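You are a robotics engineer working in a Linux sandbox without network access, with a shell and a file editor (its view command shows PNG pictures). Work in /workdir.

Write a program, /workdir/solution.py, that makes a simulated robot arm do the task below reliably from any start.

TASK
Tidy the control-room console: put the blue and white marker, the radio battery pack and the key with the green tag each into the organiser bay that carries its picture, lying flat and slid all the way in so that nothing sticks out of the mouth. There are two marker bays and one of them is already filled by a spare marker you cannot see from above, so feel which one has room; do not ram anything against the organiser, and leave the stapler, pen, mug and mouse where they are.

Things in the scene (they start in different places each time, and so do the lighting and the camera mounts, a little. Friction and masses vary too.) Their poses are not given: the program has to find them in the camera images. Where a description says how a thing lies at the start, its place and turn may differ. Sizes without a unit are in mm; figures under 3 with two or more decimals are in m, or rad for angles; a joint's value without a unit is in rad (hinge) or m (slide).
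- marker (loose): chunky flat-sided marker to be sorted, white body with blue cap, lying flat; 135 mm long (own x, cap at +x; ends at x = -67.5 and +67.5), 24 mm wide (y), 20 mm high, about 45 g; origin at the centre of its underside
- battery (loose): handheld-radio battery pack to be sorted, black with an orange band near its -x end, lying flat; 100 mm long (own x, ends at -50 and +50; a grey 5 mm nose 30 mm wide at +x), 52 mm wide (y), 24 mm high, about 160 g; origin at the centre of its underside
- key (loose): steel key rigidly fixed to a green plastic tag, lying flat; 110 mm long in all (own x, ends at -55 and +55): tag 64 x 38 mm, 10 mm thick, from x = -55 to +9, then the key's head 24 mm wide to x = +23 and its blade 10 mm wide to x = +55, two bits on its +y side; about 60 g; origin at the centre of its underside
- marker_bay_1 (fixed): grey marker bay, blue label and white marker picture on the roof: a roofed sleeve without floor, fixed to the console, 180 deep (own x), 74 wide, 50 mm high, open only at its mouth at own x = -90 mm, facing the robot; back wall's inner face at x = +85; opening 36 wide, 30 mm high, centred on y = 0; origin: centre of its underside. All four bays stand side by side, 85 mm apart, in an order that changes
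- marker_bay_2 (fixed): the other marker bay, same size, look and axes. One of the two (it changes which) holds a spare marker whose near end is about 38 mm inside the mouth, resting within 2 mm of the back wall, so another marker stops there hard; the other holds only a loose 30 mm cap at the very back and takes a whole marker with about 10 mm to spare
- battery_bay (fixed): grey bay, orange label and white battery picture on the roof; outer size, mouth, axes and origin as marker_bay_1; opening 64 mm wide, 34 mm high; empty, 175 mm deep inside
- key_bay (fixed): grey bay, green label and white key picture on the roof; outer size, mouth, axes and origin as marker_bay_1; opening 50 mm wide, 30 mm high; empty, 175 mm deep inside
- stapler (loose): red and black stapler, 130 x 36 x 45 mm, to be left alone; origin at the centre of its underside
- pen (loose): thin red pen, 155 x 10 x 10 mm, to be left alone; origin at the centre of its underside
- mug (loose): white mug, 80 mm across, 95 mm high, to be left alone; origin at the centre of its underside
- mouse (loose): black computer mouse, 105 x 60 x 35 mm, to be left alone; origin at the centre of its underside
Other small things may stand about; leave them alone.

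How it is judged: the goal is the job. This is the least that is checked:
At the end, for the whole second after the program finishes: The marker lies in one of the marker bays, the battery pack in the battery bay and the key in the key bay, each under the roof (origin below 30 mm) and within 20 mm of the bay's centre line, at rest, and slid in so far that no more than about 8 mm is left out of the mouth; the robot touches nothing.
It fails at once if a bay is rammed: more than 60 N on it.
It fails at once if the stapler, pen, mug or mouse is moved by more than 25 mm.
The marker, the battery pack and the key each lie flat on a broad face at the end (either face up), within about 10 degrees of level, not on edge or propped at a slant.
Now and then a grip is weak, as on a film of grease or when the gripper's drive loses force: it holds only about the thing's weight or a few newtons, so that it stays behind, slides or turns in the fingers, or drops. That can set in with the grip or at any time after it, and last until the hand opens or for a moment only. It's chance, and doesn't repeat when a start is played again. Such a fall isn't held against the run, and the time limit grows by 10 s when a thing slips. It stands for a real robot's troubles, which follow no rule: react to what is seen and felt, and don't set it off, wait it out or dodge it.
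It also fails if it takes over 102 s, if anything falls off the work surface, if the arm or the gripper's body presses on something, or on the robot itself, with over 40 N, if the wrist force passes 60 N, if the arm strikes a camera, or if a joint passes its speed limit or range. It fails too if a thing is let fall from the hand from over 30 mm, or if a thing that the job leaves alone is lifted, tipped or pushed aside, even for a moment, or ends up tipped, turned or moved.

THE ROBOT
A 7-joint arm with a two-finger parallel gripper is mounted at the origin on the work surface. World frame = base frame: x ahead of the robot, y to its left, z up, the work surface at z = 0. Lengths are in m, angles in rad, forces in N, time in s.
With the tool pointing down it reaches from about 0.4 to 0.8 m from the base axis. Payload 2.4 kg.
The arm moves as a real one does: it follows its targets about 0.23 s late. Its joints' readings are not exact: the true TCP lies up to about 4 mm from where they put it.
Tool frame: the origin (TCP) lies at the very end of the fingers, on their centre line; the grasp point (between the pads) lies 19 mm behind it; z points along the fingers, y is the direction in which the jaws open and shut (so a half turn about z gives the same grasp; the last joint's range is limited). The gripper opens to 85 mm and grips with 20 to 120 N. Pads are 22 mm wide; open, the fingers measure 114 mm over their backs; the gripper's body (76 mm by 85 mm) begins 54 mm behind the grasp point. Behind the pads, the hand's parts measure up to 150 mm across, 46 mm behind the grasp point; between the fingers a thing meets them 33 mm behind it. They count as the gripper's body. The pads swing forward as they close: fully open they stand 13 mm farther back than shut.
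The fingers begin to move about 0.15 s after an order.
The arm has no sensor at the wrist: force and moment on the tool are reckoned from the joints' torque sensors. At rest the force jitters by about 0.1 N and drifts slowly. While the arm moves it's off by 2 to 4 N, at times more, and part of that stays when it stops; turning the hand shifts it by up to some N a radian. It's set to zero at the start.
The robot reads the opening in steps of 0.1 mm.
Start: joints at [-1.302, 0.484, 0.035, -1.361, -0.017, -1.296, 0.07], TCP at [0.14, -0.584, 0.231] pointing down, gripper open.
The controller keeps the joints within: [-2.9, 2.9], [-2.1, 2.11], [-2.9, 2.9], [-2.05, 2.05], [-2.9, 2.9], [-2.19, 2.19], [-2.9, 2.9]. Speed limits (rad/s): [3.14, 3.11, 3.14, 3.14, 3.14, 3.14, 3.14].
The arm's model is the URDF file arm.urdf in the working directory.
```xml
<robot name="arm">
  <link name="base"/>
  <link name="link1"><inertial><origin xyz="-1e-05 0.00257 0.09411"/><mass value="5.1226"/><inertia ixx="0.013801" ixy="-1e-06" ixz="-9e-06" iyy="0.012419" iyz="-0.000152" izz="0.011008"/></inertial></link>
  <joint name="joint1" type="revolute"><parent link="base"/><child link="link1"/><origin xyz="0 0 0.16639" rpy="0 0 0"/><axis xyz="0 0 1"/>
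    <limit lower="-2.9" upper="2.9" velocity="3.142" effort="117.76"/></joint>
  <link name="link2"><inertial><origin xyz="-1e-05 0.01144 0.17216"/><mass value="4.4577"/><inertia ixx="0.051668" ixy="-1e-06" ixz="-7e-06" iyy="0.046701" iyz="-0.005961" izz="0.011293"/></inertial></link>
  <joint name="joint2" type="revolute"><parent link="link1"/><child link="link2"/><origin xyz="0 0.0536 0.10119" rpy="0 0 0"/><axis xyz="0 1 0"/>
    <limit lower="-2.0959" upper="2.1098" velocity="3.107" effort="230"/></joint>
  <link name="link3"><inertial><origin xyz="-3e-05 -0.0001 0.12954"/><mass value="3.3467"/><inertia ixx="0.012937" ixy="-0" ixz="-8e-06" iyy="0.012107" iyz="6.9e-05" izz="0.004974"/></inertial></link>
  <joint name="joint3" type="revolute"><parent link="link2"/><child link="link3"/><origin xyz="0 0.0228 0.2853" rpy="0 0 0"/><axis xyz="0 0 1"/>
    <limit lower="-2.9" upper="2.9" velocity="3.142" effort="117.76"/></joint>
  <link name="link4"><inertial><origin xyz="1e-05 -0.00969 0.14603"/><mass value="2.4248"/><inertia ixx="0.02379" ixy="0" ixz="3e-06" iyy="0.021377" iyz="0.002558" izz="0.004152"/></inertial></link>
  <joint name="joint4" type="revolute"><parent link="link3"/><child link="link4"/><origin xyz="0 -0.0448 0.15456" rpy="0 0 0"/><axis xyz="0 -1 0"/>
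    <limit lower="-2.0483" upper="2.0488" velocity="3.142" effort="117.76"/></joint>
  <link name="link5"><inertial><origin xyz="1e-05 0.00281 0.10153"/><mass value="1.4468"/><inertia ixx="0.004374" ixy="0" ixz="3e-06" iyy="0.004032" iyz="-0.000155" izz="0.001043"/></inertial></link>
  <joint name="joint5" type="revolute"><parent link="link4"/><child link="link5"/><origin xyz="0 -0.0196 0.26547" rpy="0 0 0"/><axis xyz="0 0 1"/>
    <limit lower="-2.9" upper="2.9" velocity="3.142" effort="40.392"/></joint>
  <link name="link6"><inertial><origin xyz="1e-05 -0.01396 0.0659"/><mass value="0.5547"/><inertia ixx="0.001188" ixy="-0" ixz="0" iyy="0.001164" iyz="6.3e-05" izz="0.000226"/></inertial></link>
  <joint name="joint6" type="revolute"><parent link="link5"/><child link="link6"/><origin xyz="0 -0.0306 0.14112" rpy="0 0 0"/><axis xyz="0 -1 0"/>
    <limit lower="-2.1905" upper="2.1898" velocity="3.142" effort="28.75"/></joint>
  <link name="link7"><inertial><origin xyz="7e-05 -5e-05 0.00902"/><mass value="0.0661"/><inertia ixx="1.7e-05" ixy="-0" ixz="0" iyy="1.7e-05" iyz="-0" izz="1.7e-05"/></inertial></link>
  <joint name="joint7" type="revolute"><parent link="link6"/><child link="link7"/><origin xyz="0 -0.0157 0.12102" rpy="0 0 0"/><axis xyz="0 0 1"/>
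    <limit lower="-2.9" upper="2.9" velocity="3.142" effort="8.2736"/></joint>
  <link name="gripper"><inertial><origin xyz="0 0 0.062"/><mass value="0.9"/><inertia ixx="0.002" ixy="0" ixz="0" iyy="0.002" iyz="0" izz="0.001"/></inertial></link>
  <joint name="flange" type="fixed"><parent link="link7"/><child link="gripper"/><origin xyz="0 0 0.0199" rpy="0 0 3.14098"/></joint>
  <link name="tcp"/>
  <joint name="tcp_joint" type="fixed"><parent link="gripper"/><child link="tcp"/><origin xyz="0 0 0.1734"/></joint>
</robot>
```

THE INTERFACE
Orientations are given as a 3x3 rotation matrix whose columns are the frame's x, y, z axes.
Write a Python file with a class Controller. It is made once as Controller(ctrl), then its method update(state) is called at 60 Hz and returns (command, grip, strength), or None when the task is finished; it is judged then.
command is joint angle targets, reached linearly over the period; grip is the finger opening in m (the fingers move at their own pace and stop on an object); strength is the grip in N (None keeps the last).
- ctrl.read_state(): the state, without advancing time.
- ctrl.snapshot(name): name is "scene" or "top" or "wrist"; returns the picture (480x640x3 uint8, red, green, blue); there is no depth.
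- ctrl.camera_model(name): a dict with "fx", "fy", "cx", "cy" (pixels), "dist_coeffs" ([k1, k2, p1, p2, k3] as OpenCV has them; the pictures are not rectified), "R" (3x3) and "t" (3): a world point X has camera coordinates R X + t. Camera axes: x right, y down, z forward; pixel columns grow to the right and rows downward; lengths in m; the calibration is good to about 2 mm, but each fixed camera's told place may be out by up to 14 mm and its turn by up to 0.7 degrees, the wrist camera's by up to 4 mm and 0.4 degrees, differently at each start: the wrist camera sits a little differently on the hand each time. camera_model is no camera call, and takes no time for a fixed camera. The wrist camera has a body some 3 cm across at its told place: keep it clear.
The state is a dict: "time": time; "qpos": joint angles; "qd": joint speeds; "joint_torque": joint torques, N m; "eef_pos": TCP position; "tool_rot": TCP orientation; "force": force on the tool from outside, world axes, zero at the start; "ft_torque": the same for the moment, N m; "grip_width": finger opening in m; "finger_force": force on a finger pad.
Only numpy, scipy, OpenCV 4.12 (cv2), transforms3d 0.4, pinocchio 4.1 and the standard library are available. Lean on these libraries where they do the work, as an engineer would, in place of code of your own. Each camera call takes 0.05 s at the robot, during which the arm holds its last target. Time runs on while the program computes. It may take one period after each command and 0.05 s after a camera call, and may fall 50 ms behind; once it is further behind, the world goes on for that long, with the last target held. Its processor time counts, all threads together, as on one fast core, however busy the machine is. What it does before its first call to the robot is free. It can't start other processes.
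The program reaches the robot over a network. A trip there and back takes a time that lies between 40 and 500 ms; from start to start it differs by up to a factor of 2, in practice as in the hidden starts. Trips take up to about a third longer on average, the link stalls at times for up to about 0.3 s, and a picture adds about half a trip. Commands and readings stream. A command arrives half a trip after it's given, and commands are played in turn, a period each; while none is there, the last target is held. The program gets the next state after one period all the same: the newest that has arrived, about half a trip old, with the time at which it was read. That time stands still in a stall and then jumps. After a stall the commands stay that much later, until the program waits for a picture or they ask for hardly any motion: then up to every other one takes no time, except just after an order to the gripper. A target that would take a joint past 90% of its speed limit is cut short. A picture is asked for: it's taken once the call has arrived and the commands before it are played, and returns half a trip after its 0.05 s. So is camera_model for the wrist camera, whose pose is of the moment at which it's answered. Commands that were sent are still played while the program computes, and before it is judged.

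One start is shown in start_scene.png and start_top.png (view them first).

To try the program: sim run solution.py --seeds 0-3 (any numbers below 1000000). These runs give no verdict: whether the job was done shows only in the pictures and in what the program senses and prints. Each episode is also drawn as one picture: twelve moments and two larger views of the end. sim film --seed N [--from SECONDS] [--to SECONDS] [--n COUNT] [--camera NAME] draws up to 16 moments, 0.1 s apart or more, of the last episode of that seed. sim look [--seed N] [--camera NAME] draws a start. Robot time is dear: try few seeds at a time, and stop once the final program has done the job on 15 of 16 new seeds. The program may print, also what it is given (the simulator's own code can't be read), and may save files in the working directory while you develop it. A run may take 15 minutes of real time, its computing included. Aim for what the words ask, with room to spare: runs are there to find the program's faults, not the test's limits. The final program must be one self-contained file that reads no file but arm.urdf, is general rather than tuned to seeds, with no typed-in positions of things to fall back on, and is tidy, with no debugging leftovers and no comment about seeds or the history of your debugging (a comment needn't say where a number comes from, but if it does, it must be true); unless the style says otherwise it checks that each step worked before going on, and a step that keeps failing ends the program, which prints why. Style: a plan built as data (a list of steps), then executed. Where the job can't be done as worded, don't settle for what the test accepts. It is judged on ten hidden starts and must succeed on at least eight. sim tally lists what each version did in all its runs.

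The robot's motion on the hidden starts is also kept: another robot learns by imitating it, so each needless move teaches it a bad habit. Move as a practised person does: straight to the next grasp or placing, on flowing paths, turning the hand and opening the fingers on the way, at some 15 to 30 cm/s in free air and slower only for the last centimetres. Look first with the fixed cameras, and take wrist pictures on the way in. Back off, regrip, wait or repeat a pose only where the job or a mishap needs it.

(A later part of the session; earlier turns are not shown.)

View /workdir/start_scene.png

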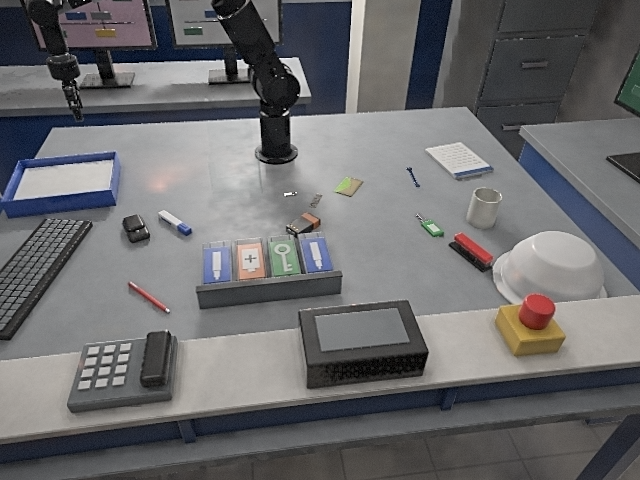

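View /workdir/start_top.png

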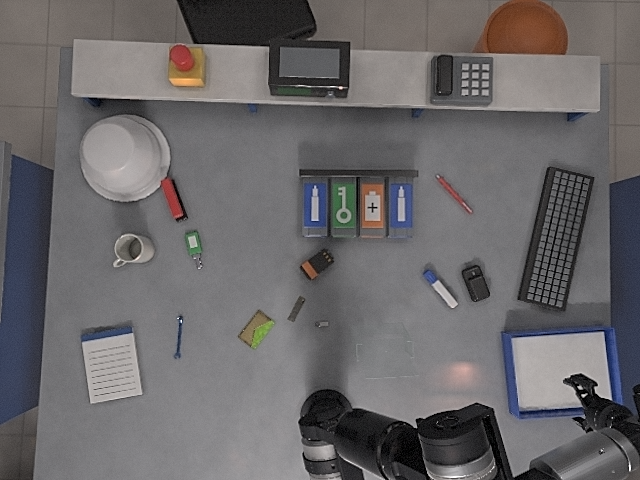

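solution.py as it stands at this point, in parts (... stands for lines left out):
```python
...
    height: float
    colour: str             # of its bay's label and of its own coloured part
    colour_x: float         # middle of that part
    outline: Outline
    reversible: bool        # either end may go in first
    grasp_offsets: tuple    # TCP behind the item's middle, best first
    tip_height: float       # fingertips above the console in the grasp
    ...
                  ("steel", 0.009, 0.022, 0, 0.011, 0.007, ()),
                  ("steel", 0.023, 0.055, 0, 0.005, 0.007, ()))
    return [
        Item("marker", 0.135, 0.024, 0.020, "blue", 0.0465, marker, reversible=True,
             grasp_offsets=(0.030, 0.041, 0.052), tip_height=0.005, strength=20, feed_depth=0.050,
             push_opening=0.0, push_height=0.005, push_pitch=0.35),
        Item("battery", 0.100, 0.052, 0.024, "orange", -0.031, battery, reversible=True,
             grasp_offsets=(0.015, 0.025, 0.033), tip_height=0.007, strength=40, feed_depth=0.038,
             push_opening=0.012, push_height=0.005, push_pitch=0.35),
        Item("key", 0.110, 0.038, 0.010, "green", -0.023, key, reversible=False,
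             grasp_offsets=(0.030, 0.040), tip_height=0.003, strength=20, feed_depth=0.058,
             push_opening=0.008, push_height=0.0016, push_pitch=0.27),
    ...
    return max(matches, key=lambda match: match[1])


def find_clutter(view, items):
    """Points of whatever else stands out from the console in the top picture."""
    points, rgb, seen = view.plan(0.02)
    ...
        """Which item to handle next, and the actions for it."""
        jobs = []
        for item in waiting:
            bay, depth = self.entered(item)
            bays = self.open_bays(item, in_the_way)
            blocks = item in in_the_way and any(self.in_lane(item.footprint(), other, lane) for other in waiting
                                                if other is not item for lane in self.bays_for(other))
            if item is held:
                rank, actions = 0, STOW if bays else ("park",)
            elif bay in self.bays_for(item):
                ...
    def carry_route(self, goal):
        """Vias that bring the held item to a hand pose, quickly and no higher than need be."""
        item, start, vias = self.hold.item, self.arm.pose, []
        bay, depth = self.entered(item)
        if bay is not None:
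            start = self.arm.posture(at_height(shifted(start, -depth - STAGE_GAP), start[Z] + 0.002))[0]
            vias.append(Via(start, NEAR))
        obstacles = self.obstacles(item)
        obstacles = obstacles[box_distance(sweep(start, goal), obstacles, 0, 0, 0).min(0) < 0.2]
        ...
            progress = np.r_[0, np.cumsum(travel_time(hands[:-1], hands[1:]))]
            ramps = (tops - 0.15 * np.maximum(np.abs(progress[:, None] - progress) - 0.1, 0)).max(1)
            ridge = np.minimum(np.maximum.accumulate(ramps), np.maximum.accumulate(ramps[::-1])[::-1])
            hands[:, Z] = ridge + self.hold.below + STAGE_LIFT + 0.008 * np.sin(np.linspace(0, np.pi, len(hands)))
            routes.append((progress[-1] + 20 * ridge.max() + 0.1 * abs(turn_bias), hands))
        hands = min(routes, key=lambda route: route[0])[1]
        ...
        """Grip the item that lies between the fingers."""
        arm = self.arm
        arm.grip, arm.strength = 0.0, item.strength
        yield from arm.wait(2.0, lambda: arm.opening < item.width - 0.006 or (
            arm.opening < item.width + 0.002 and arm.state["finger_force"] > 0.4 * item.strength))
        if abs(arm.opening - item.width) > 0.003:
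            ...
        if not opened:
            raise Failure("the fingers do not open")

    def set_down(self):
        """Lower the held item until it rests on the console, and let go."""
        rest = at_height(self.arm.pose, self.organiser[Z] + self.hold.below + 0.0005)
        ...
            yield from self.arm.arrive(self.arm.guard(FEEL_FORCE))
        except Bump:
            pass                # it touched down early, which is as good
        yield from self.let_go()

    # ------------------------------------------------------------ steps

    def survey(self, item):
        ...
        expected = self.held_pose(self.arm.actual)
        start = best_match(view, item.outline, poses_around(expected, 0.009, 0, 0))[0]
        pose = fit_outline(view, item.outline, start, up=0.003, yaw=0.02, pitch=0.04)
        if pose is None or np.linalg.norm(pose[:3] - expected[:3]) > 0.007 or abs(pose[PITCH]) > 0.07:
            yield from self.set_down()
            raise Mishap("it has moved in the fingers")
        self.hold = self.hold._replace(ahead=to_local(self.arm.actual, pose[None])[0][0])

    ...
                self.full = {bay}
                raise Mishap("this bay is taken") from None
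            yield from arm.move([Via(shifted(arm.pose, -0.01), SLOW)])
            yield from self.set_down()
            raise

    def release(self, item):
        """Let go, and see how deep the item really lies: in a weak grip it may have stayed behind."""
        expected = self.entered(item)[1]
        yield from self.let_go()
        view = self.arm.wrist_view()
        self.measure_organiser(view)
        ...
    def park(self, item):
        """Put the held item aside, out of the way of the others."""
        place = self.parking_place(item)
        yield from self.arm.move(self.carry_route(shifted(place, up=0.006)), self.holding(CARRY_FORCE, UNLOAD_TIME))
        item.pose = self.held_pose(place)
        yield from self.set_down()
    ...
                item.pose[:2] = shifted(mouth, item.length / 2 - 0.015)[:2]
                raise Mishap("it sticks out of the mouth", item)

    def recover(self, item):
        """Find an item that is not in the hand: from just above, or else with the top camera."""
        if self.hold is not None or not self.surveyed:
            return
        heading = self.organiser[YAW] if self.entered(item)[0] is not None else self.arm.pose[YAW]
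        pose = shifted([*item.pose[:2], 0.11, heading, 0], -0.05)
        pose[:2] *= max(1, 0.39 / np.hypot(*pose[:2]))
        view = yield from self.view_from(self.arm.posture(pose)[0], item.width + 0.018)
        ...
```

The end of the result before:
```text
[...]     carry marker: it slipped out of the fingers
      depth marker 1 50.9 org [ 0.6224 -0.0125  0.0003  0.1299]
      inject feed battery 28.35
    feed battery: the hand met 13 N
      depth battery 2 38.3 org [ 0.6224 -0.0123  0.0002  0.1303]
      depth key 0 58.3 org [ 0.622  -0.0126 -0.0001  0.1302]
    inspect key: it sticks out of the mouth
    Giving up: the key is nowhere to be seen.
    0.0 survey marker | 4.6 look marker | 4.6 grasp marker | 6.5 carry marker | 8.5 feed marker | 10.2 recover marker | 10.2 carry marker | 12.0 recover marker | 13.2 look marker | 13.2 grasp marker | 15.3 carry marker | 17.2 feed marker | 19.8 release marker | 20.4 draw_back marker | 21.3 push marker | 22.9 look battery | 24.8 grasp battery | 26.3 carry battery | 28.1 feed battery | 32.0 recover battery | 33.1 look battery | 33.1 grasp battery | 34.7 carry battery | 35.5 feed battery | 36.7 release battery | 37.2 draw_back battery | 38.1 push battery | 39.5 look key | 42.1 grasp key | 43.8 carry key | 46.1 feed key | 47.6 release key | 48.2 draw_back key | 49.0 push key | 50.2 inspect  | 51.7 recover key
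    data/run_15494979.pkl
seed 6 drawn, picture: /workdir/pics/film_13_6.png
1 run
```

```bash
cd /workdir; python3 show.py data/run_15427334.pkl  2 10 11 12 13 14 15 16 17| grep -v release; cp pics/a.png pics/a1.png; cp pics/b.png pics/b1.png; python3 show.py data/run_15494979.pkl | tail -5; sim film --seed 6 --from 50 --to 54 --n 4 --camera wrist
```

View /workdir/pics/b1.png

View /workdir/pics/a1.png

View /workdir/pics/b.png

```text
0 survey marker 4.2 [ 0.5802  0.1603  0.     -0.08    0.    ] [-0.0003 -0.0026  0.0014  0.0148  0.    ]
1 survey marker 4.2 [ 0.4335  0.0905  0.0014 -1.2066  0.    ] [-0.001   0.0009  0.     -0.0199  0.    ]
2 recover marker 8.3 [ 0.453   0.059   0.0014 -0.6107  0.    ] [ 0.0051  0.0042  0.     -0.1723  0.    ]
3 carry marker 11.2 [ 0.4878  0.0349  0.0136 -0.0822  0.    ] [-0.0004  0.0001 -0.002   0.0083 -0.0034]
6 look key 19.3 [0.5635 0.4088 0.0011 0.9425 0.    ] [-0.0038 -0.0009  0.      0.0515  0.    ]
7 recover key 23.4 [0.4956 0.2064 0.0011 0.042  0.    ] [-0.0007  0.0041  0.      0.1219  0.    ]
8 carry key 26.0 [ 0.51    0.1202  0.0139 -0.0614  0.    ] [-0.003   0.0003 -0.0005  0.002   0.0075]
11 look battery 33.4 [ 0.3996 -0.3455  0.0004  1.3066  0.    ] [-0.0016  0.0011  0.      0.0156  0.    ]
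12 carry battery 38.0 [ 0.5142  0.2844  0.0145 -0.0589  0.    ] None
13 recover battery 40.1 [0.466  0.279  0.0004 0.     0.    ] [0.0014 0.0038 0.     0.0783 0.    ]
14 carry battery 42.7 [ 0.5202  0.2872  0.0122 -0.0622  0.    ] [ 0.0005  0.     -0.0007  0.0017  0.0181]
[('survey marker', 0.297), ('grasp marker', 0.054), ('grasp battery', 0.047), ('grasp battery', 0.083)]
13 look key 41.9 [ 0.4252  0.2189  0.0002 -2.5133  0.    ] [-0.0009  0.0011  0.      0.0224  0.    ]
14 carry key 45.8 [ 0.5677 -0.148   0.0119  0.1073  0.    ] [ 0.0001  0.0004 -0.0003  0.0133  0.0012]
15 release key 47.9 [ 0.6224 -0.0123  0.0002  0.1303  0.    ] [-0.0004 -0.0002 -0.0002 -0.0002  0.    ]
16 release key 47.9 [ 0.641  -0.1385 -0.0001  0.1304  0.    ] [0.0008 0.0001 0.     0.     0.    ]
[('survey marker', 0.418), ('grasp marker', 0.065), ('grasp marker', 0.046), ('grasp battery', 0.045), ('grasp battery', 0.098), ('recover key', 0.048)]
picture: /workdir/pics/part_0_6.png
```

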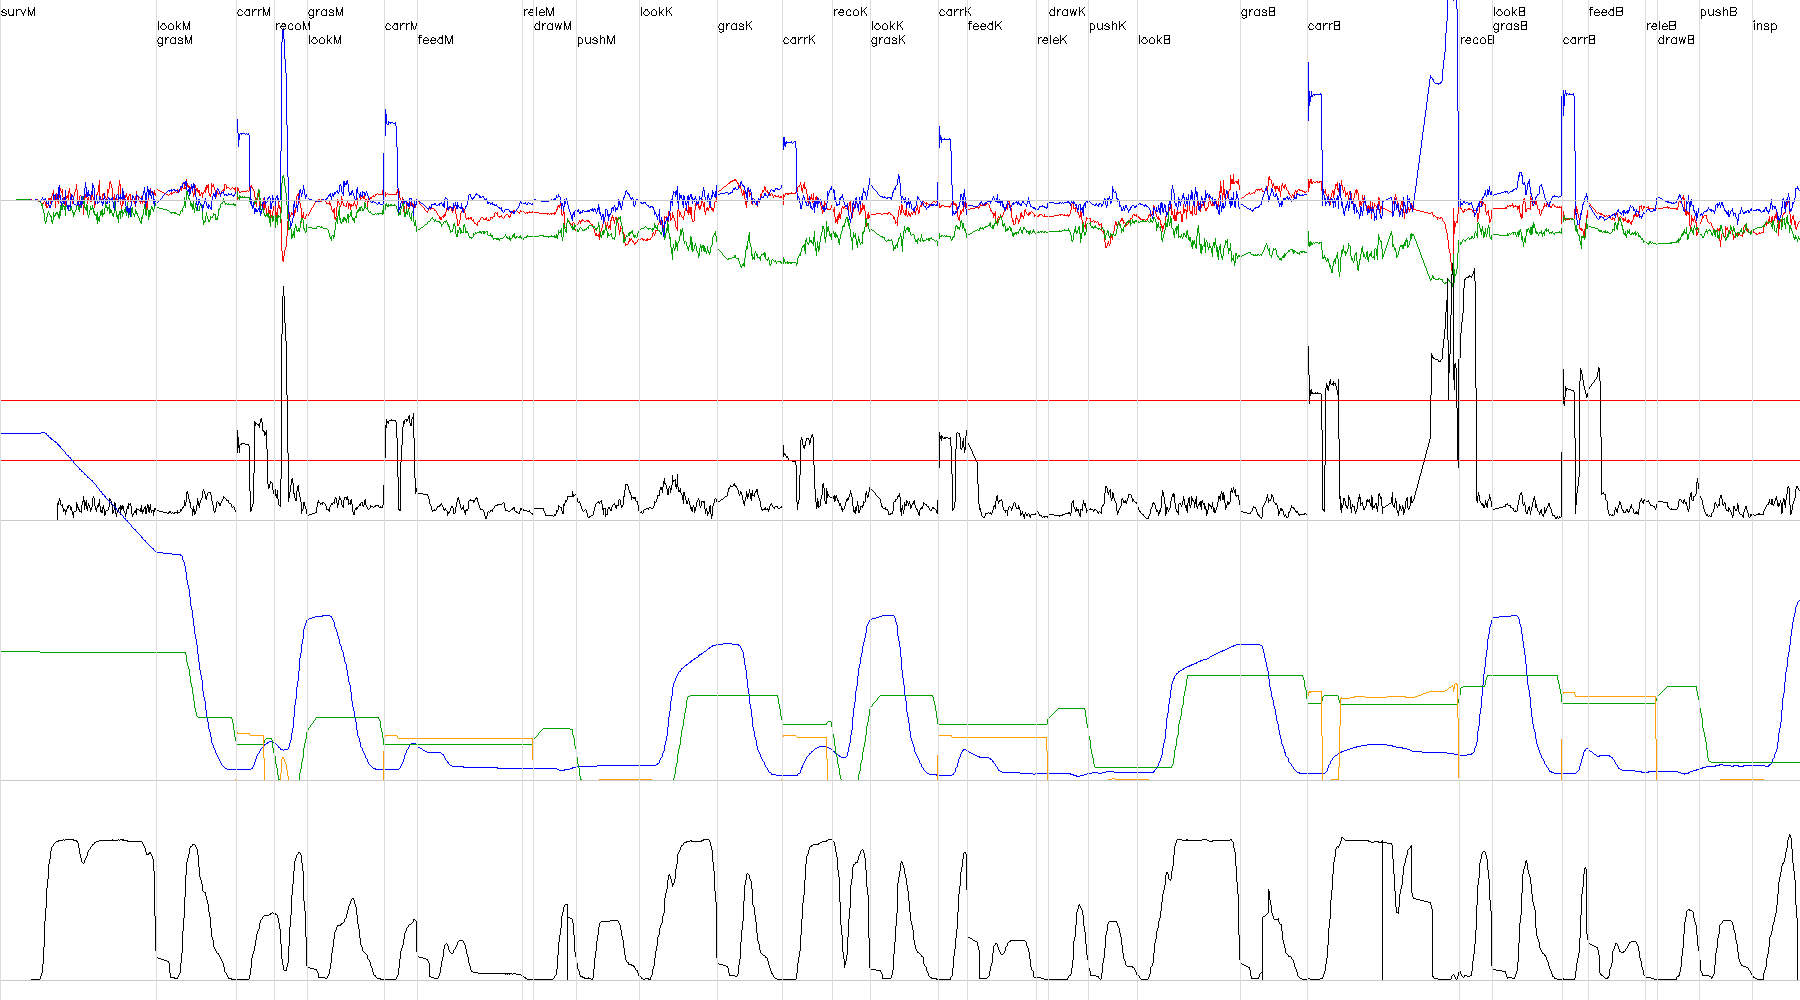

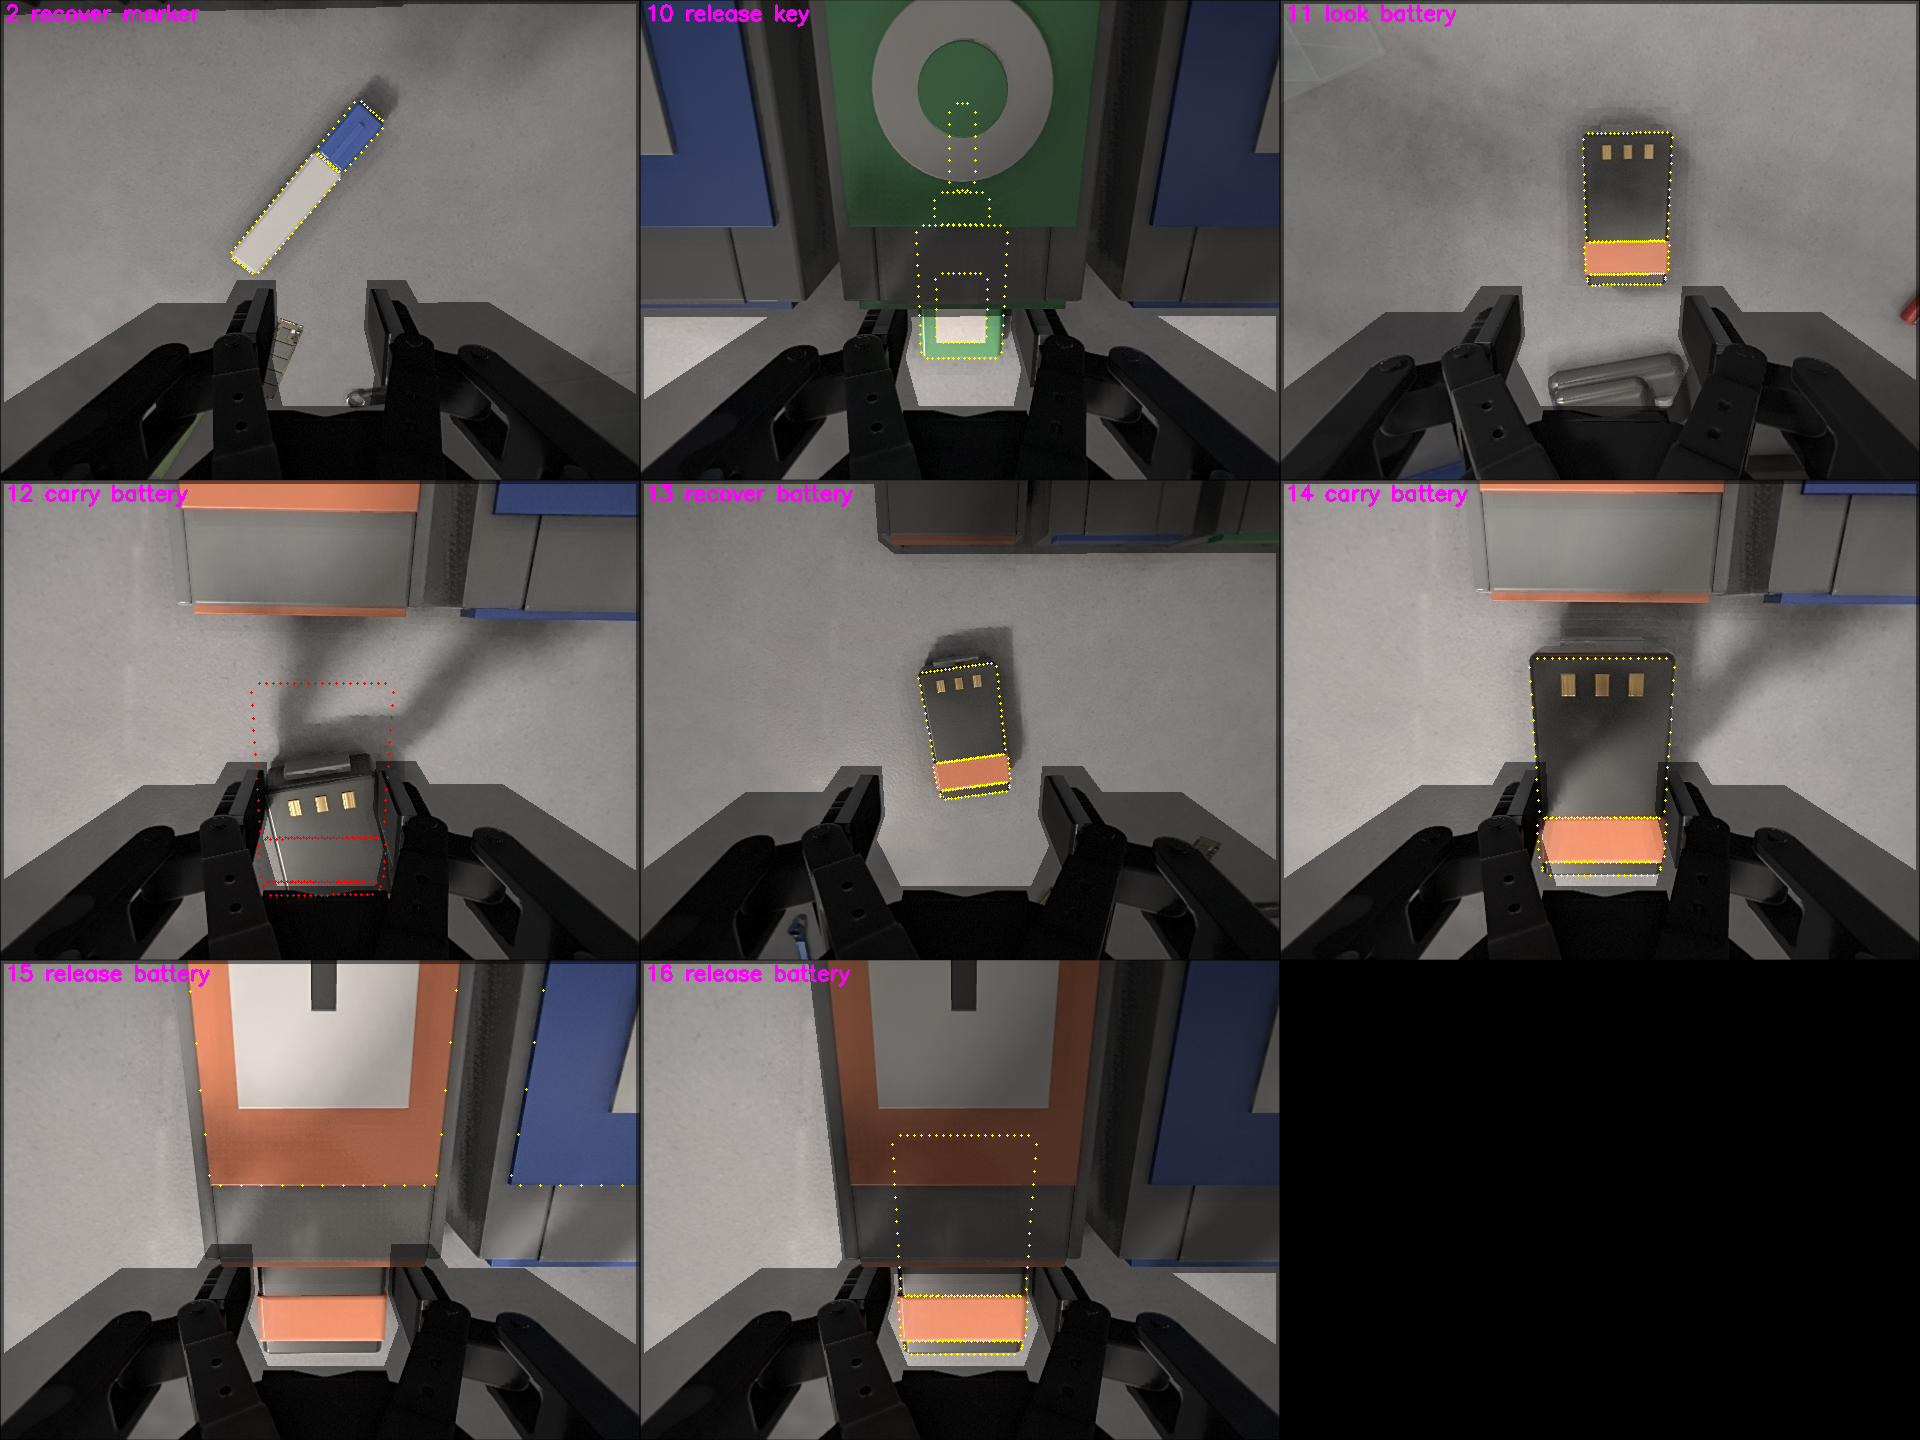

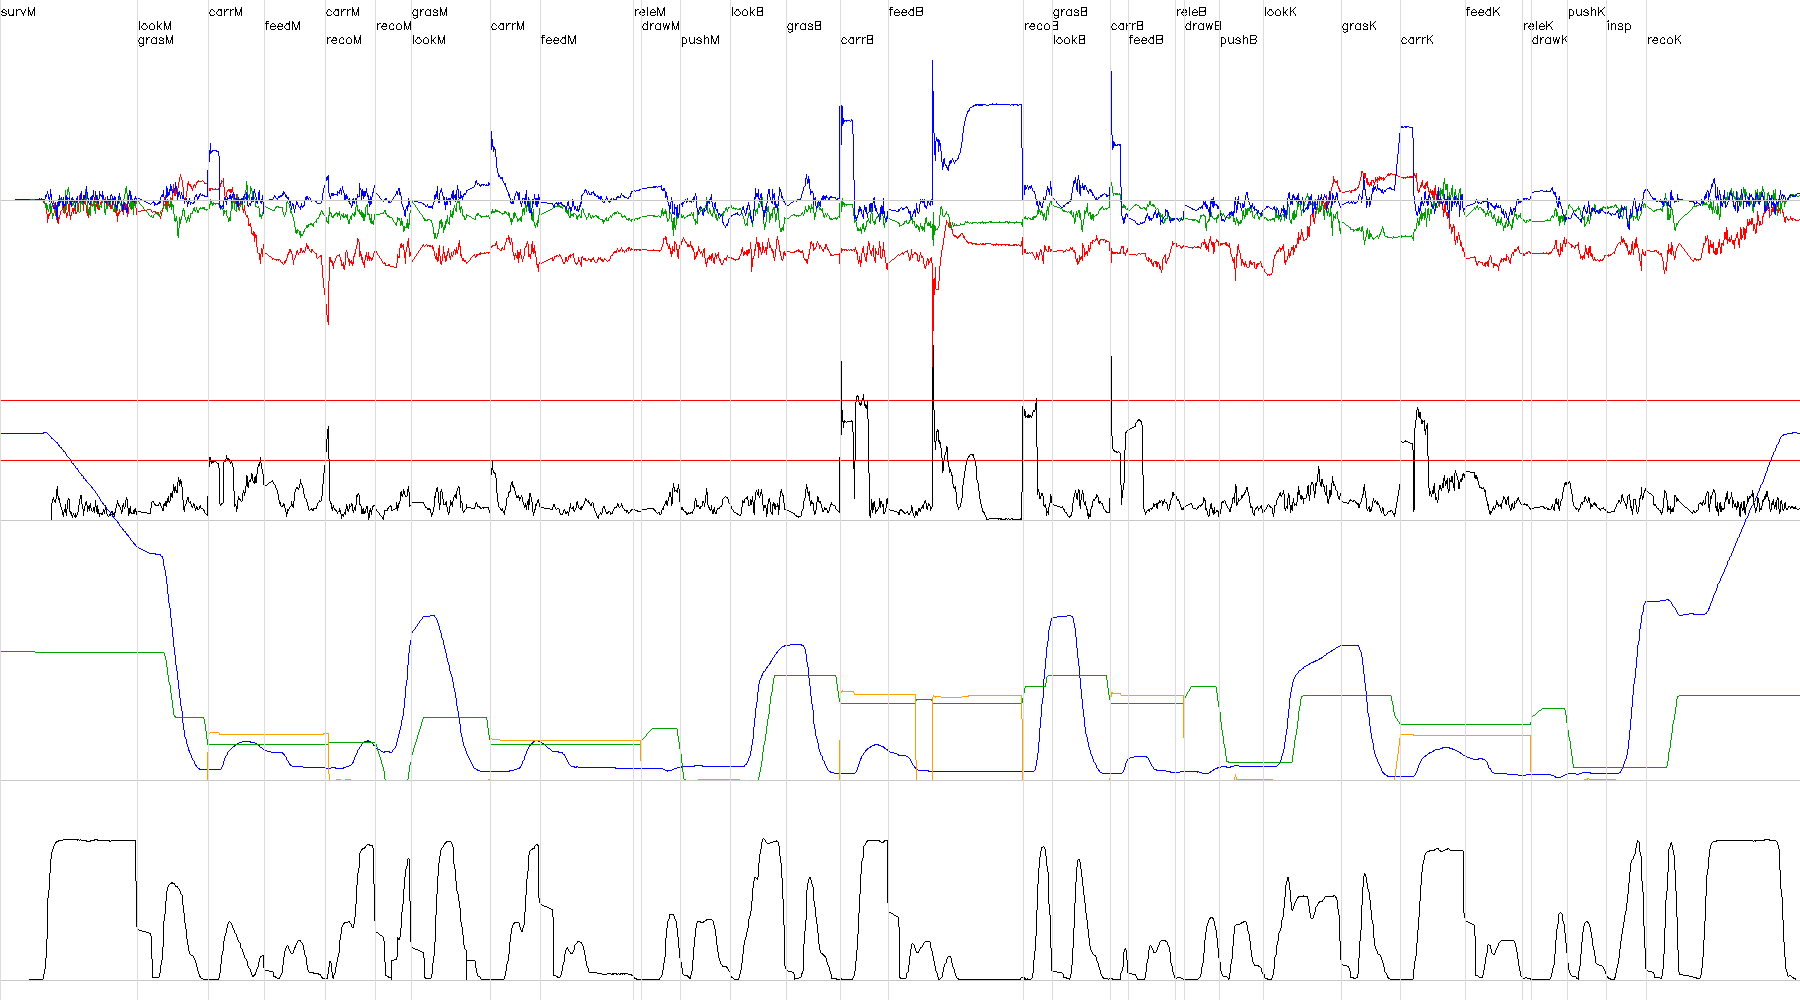

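```bash
cd /workdir; python3 - <<'E'
s=open('solution.py').read()
def rep(a,b):
    global s
    assert a in s,a
    s=s.replace(a,b)
def between(a,b,new):
    global s
    i=s.index(a); j=s.index(b,i) if b else len(s); s=s[:i]+new+s[j:]
rep(" + STAGE_LIFT + 0.008 * np.sin(np.linspace(0, np.pi, len(hands)))"," + STAGE_LIFT")
rep("strength=40","strength=32")
rep("yield from arm.wait(2.0, lambda: arm.opening < item.width - 0.006","yield from arm.wait(1.2, lambda: arm.opening < item.width - 0.006")
between("    def set_down","    # ------------------------------------------------------------ steps","")
between("        if pose is None or np.linalg.norm(pose[:3] - expected","    def feed",'''        if (pose is None or np.linalg.norm(pose[:2] - expected[:2]) > 0.007
                or abs(pose[Z] - expected[Z]) > 0.005 or abs(pose[PITCH]) > 0.07):
            yield from self.let_go()
            raise Mishap("it has moved in the fingers")
        sunk = max(expected[Z] - pose[Z] - 0.0015, 0)
        self.hold = self.hold._replace(ahead=to_local(self.arm.actual, pose[None])[0][0], below=self.hold.below + sunk)

''')
rep('''SLOW)])
            yield from self.set_down()''','''SLOW)])
            yield from self.let_go()''')
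between("        yield from self.arm.move(self.carry_route(shifted(place","    def recover",'''        route = self.carry_route(shifted(place, up=STAGE_LIFT)) + [Via(shifted(place, up=0.002), SLOW)]
        yield from self.arm.move(route, self.holding(CARRY_FORCE, UNLOAD_TIME))
        item.pose = self.held_pose(place)
        yield from self.let_go()

    def inspect(self, _):
        """Withdraw, and see that nothing sticks out of a mouth."""
        left = to_local(self.organiser, self.arm.pose[None])[1][0]
        pose = shifted(self.organiser, -0.085, np.clip(left, -0.07, 0.07), 0.12)
        pose[PITCH] = 0.15
        view = yield from self.view_from(self.arm.posture(pose)[0], self.arm.grip)
        for item in self.items:
            mouth = self.mouth(self.bays[item])
            length = sticking_out(view, item, mouth)
            if length:
                item.stowed = False
                item.pose[:2] = shifted(mouth, item.length / 2 - length)[:2]
                raise Mishap(f"it sticks out by {1000 * length:.0f} mm", item)

''')
rep('''def find_clutter(''','''def sticking_out(view, item, mouth):
    """How far an item stands out of a mouth, by its contrast with the console on either side."""
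    distances = span(0.004, 0.06, 0.002)

    def colours(lefts, z):
        points = to_world(mouth, grid(-distances, lefts, [z])).reshape(len(distances), -1, 3)
        return np.median(view.sample(points)[0], axis=1)

    aside = item.width / 2 + 0.014
    contrast = colours(span(-0.009, 0.009, 0.003), item.height) - colours([-aside, aside], 0)
    shows = np.max([contrast @ CONTRASTS[colour] for colour in item.end_colours], axis=0) > 1.3
    return distances[shows].max() if shows[:2].all() else 0.0


def find_clutter(''')
rep("    outline: Outline\n","    end_colours: tuple      # what its tail may look like\n    outline: Outline\n")
rep('0.0465, marker,','0.0465, ("light", "blue"), marker,')
rep('-0.031, battery,','-0.031, ("dark", "orange"), battery,')
rep('-0.023, key,','-0.023, ("green", "light"), key,')
rep('''        if self.hold is not None or not self.surveyed:
            return
        heading = self.organiser[YAW] if self.entered(item)[0] is not None else self.arm.pose[YAW]
''','''        bay, depth = self.entered(item)
        if self.hold is not None or not self.surveyed or depth > item.length - 0.03:
            return              # nothing is lost, or the item is known to lie nearly home
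        heading = self.arm.pose[YAW] if bay is None else self.organiser[YAW]
''')
open('solution.py','w').write(s)
E
sed -i 's/>0.0365/>0.033/' x2.py
OMP_NUM_THREADS=1 python3 dry.py > dry.txt; grep -c 'ok;$' dry.txt; sort -t'(' -k2 -n dry.txt | head -8
python3 mkdev.py x2.py; sim run dev.py --seeds 6; python3 mkdev.py x1.py; sim run dev.py --seeds 7
```

```text
80
160/0 t29 sc[0.87, 0.87, 0.77] err0.005 qd2.3 lim0.000 z0.062 room(0.003, 'graspbattery') [] ok;
133/1 t28 sc[0.93, 0.94, 0.67] err0.004 qd1.9 lim0.000 z0.012 room(0.0042, 'graspbattery') [] ok;
151/1 t32 sc[0.79, 0.92, 0.71] err0.004 qd1.8 lim0.000 z0.062 room(0.005, 'graspbattery') [] F;ok;
173/1 t35 sc[0.94, 0.76, 0.75] err0.004 qd1.9 lim0.010 z0.012 room(0.0067, 'graspbattery') [] F;ok;
105/1 t31 sc[0.95, 0.92, 0.69] err0.005 qd1.8 lim0.000 z0.012 room(0.0074, 'graspbattery') [] F;ok;
101/1 t34 sc[0.94, 0.9, 0.73] err0.004 qd2.4 lim0.000 z0.012 room(0.0087, 'carrymarker') [] F;ok;
103/1 t32 sc[0.88, 0.94, 0.79] err0.005 qd1.6 lim0.000 z0.012 room(0.0087, 'carrymarker') [] F;ok;
106/0 t36 sc[0.81, 0.84, 0.78] err0.005 qd2.3 lim0.000 z0.062 room(0.0087, 'carrymarker') [] F;ok;
seed 6: ran (56.28 s, 0.78 s of it while the program computed)
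  peaks (forces smoothed over 0.04 s; joint_speed as a share of its limit): {'wrist_N': 9.32, 'joint_speed': 0.68}
  printed:
      org [ 0.6232 -0.0112  0.0013  0.1285  0.    ] ('green', 'blue', 'orange', 'blue') cam [0.0812 0.0022 0.1394]
    carry marker: it has moved in the fingers
      inject feed marker 13.4167
    release marker: this bay is taken, as the marker has slid back in the fingers
      depth marker 1 51.6 org [ 0.6222 -0.0125  0.0002  0.1299]
      inject feed battery 29.0333
    feed battery: the hand met 14 N
      depth battery 2 38.1 org [ 0.6224 -0.0124  0.0001  0.1308]
      depth key 0 58.2 org [ 0.6221 -0.0125  0.      0.1296]
    inspect key: it sticks out by 10 mm
    All three items are in their bays.
    0.0 survey marker | 4.7 look marker | 4.7 grasp marker | 6.5 carry marker | 8.8 recover marker | 9.8 look marker | 9.8 grasp marker | 11.3 carry marker | 12.1 feed marker | 14.8 release marker | 15.8 recover marker | 15.8 carry marker | 17.8 feed marker | 20.3 release marker | 21.0 draw_back marker | 22.0 push marker | 23.6 look battery | 25.5 grasp battery | 27.0 carry battery | 28.7 feed battery | 30.7 recover battery | 31.9 look battery | 31.9 grasp battery | 33.6 carry battery | 34.3 feed battery | 35.6 release battery | 36.1 draw_back battery | 37.0 push battery | 38.3 look key | 41.0 grasp key | 42.5 carry key | 44.9 feed key | 46.4 release key | 46.9 draw_back key | 47.7 push key | 49.2 inspect  | 50.6 recover key | 50.6 get_behind key | 52.2 push key | 53.1 inspect 
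    data/run_15649061.pkl
seed 6 drawn, picture: /workdir/pics/film_14_6.png
1 run
seed 7: ran (44.18 s, 0.53 s of it while the program computed)
  peaks (forces smoothed over 0.04 s; joint_speed as a share of its limit): {'wrist_N': 13.64, 'joint_speed': 0.46}
  printed:
      org [ 0.5925  0.0364  0.0018 -0.0809  0.    ] ('blue', 'orange', 'blue', 'green') cam [ 0.0811 -0.      0.1412]
      inject carry battery 5.7917
    carry battery: it has moved in the fingers
      depth battery 1 39.1 org [ 0.5925  0.0363 -0.     -0.0846]
      inject carry key 18.8917
    carry key: it slipped out of the fingers
      depth key 3 57.1 org [ 0.5929  0.0369  0.0002 -0.0841]
      inject carry marker 31.225
    carry marker: it has moved in the fingers
      depth marker 2 49.0 org [ 0.593   0.0365  0.0002 -0.083 ]
    All three items are in their bays.
    0.0 survey battery | 4.0 look battery | 4.0 grasp battery | 5.8 carry battery | 7.0 recover battery | 8.1 look battery | 8.1 grasp battery | 9.6 carry battery | 10.4 feed battery | 11.6 release battery | 12.4 draw_back battery | 13.3 push battery | 14.6 look key | 16.5 grasp key | 18.0 carry key | 19.3 recover key | 20.5 look key | 20.5 grasp key | 22.0 carry key | 23.4 feed key | 24.9 release key | 25.3 draw_back key | 26.1 push key | 27.4 look marker | 29.3 grasp marker | 30.8 carry marker | 32.5 recover marker | 33.6 look marker | 33.6 grasp marker | 35.1 carry marker | 35.8 feed marker | 38.3 release marker | 38.8 draw_back marker | 39.6 push marker | 41.2 inspect 
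    data/run_15705283.pkl
seed 7 drawn, picture: /workdir/pics/film_15_7.png
1 run
```

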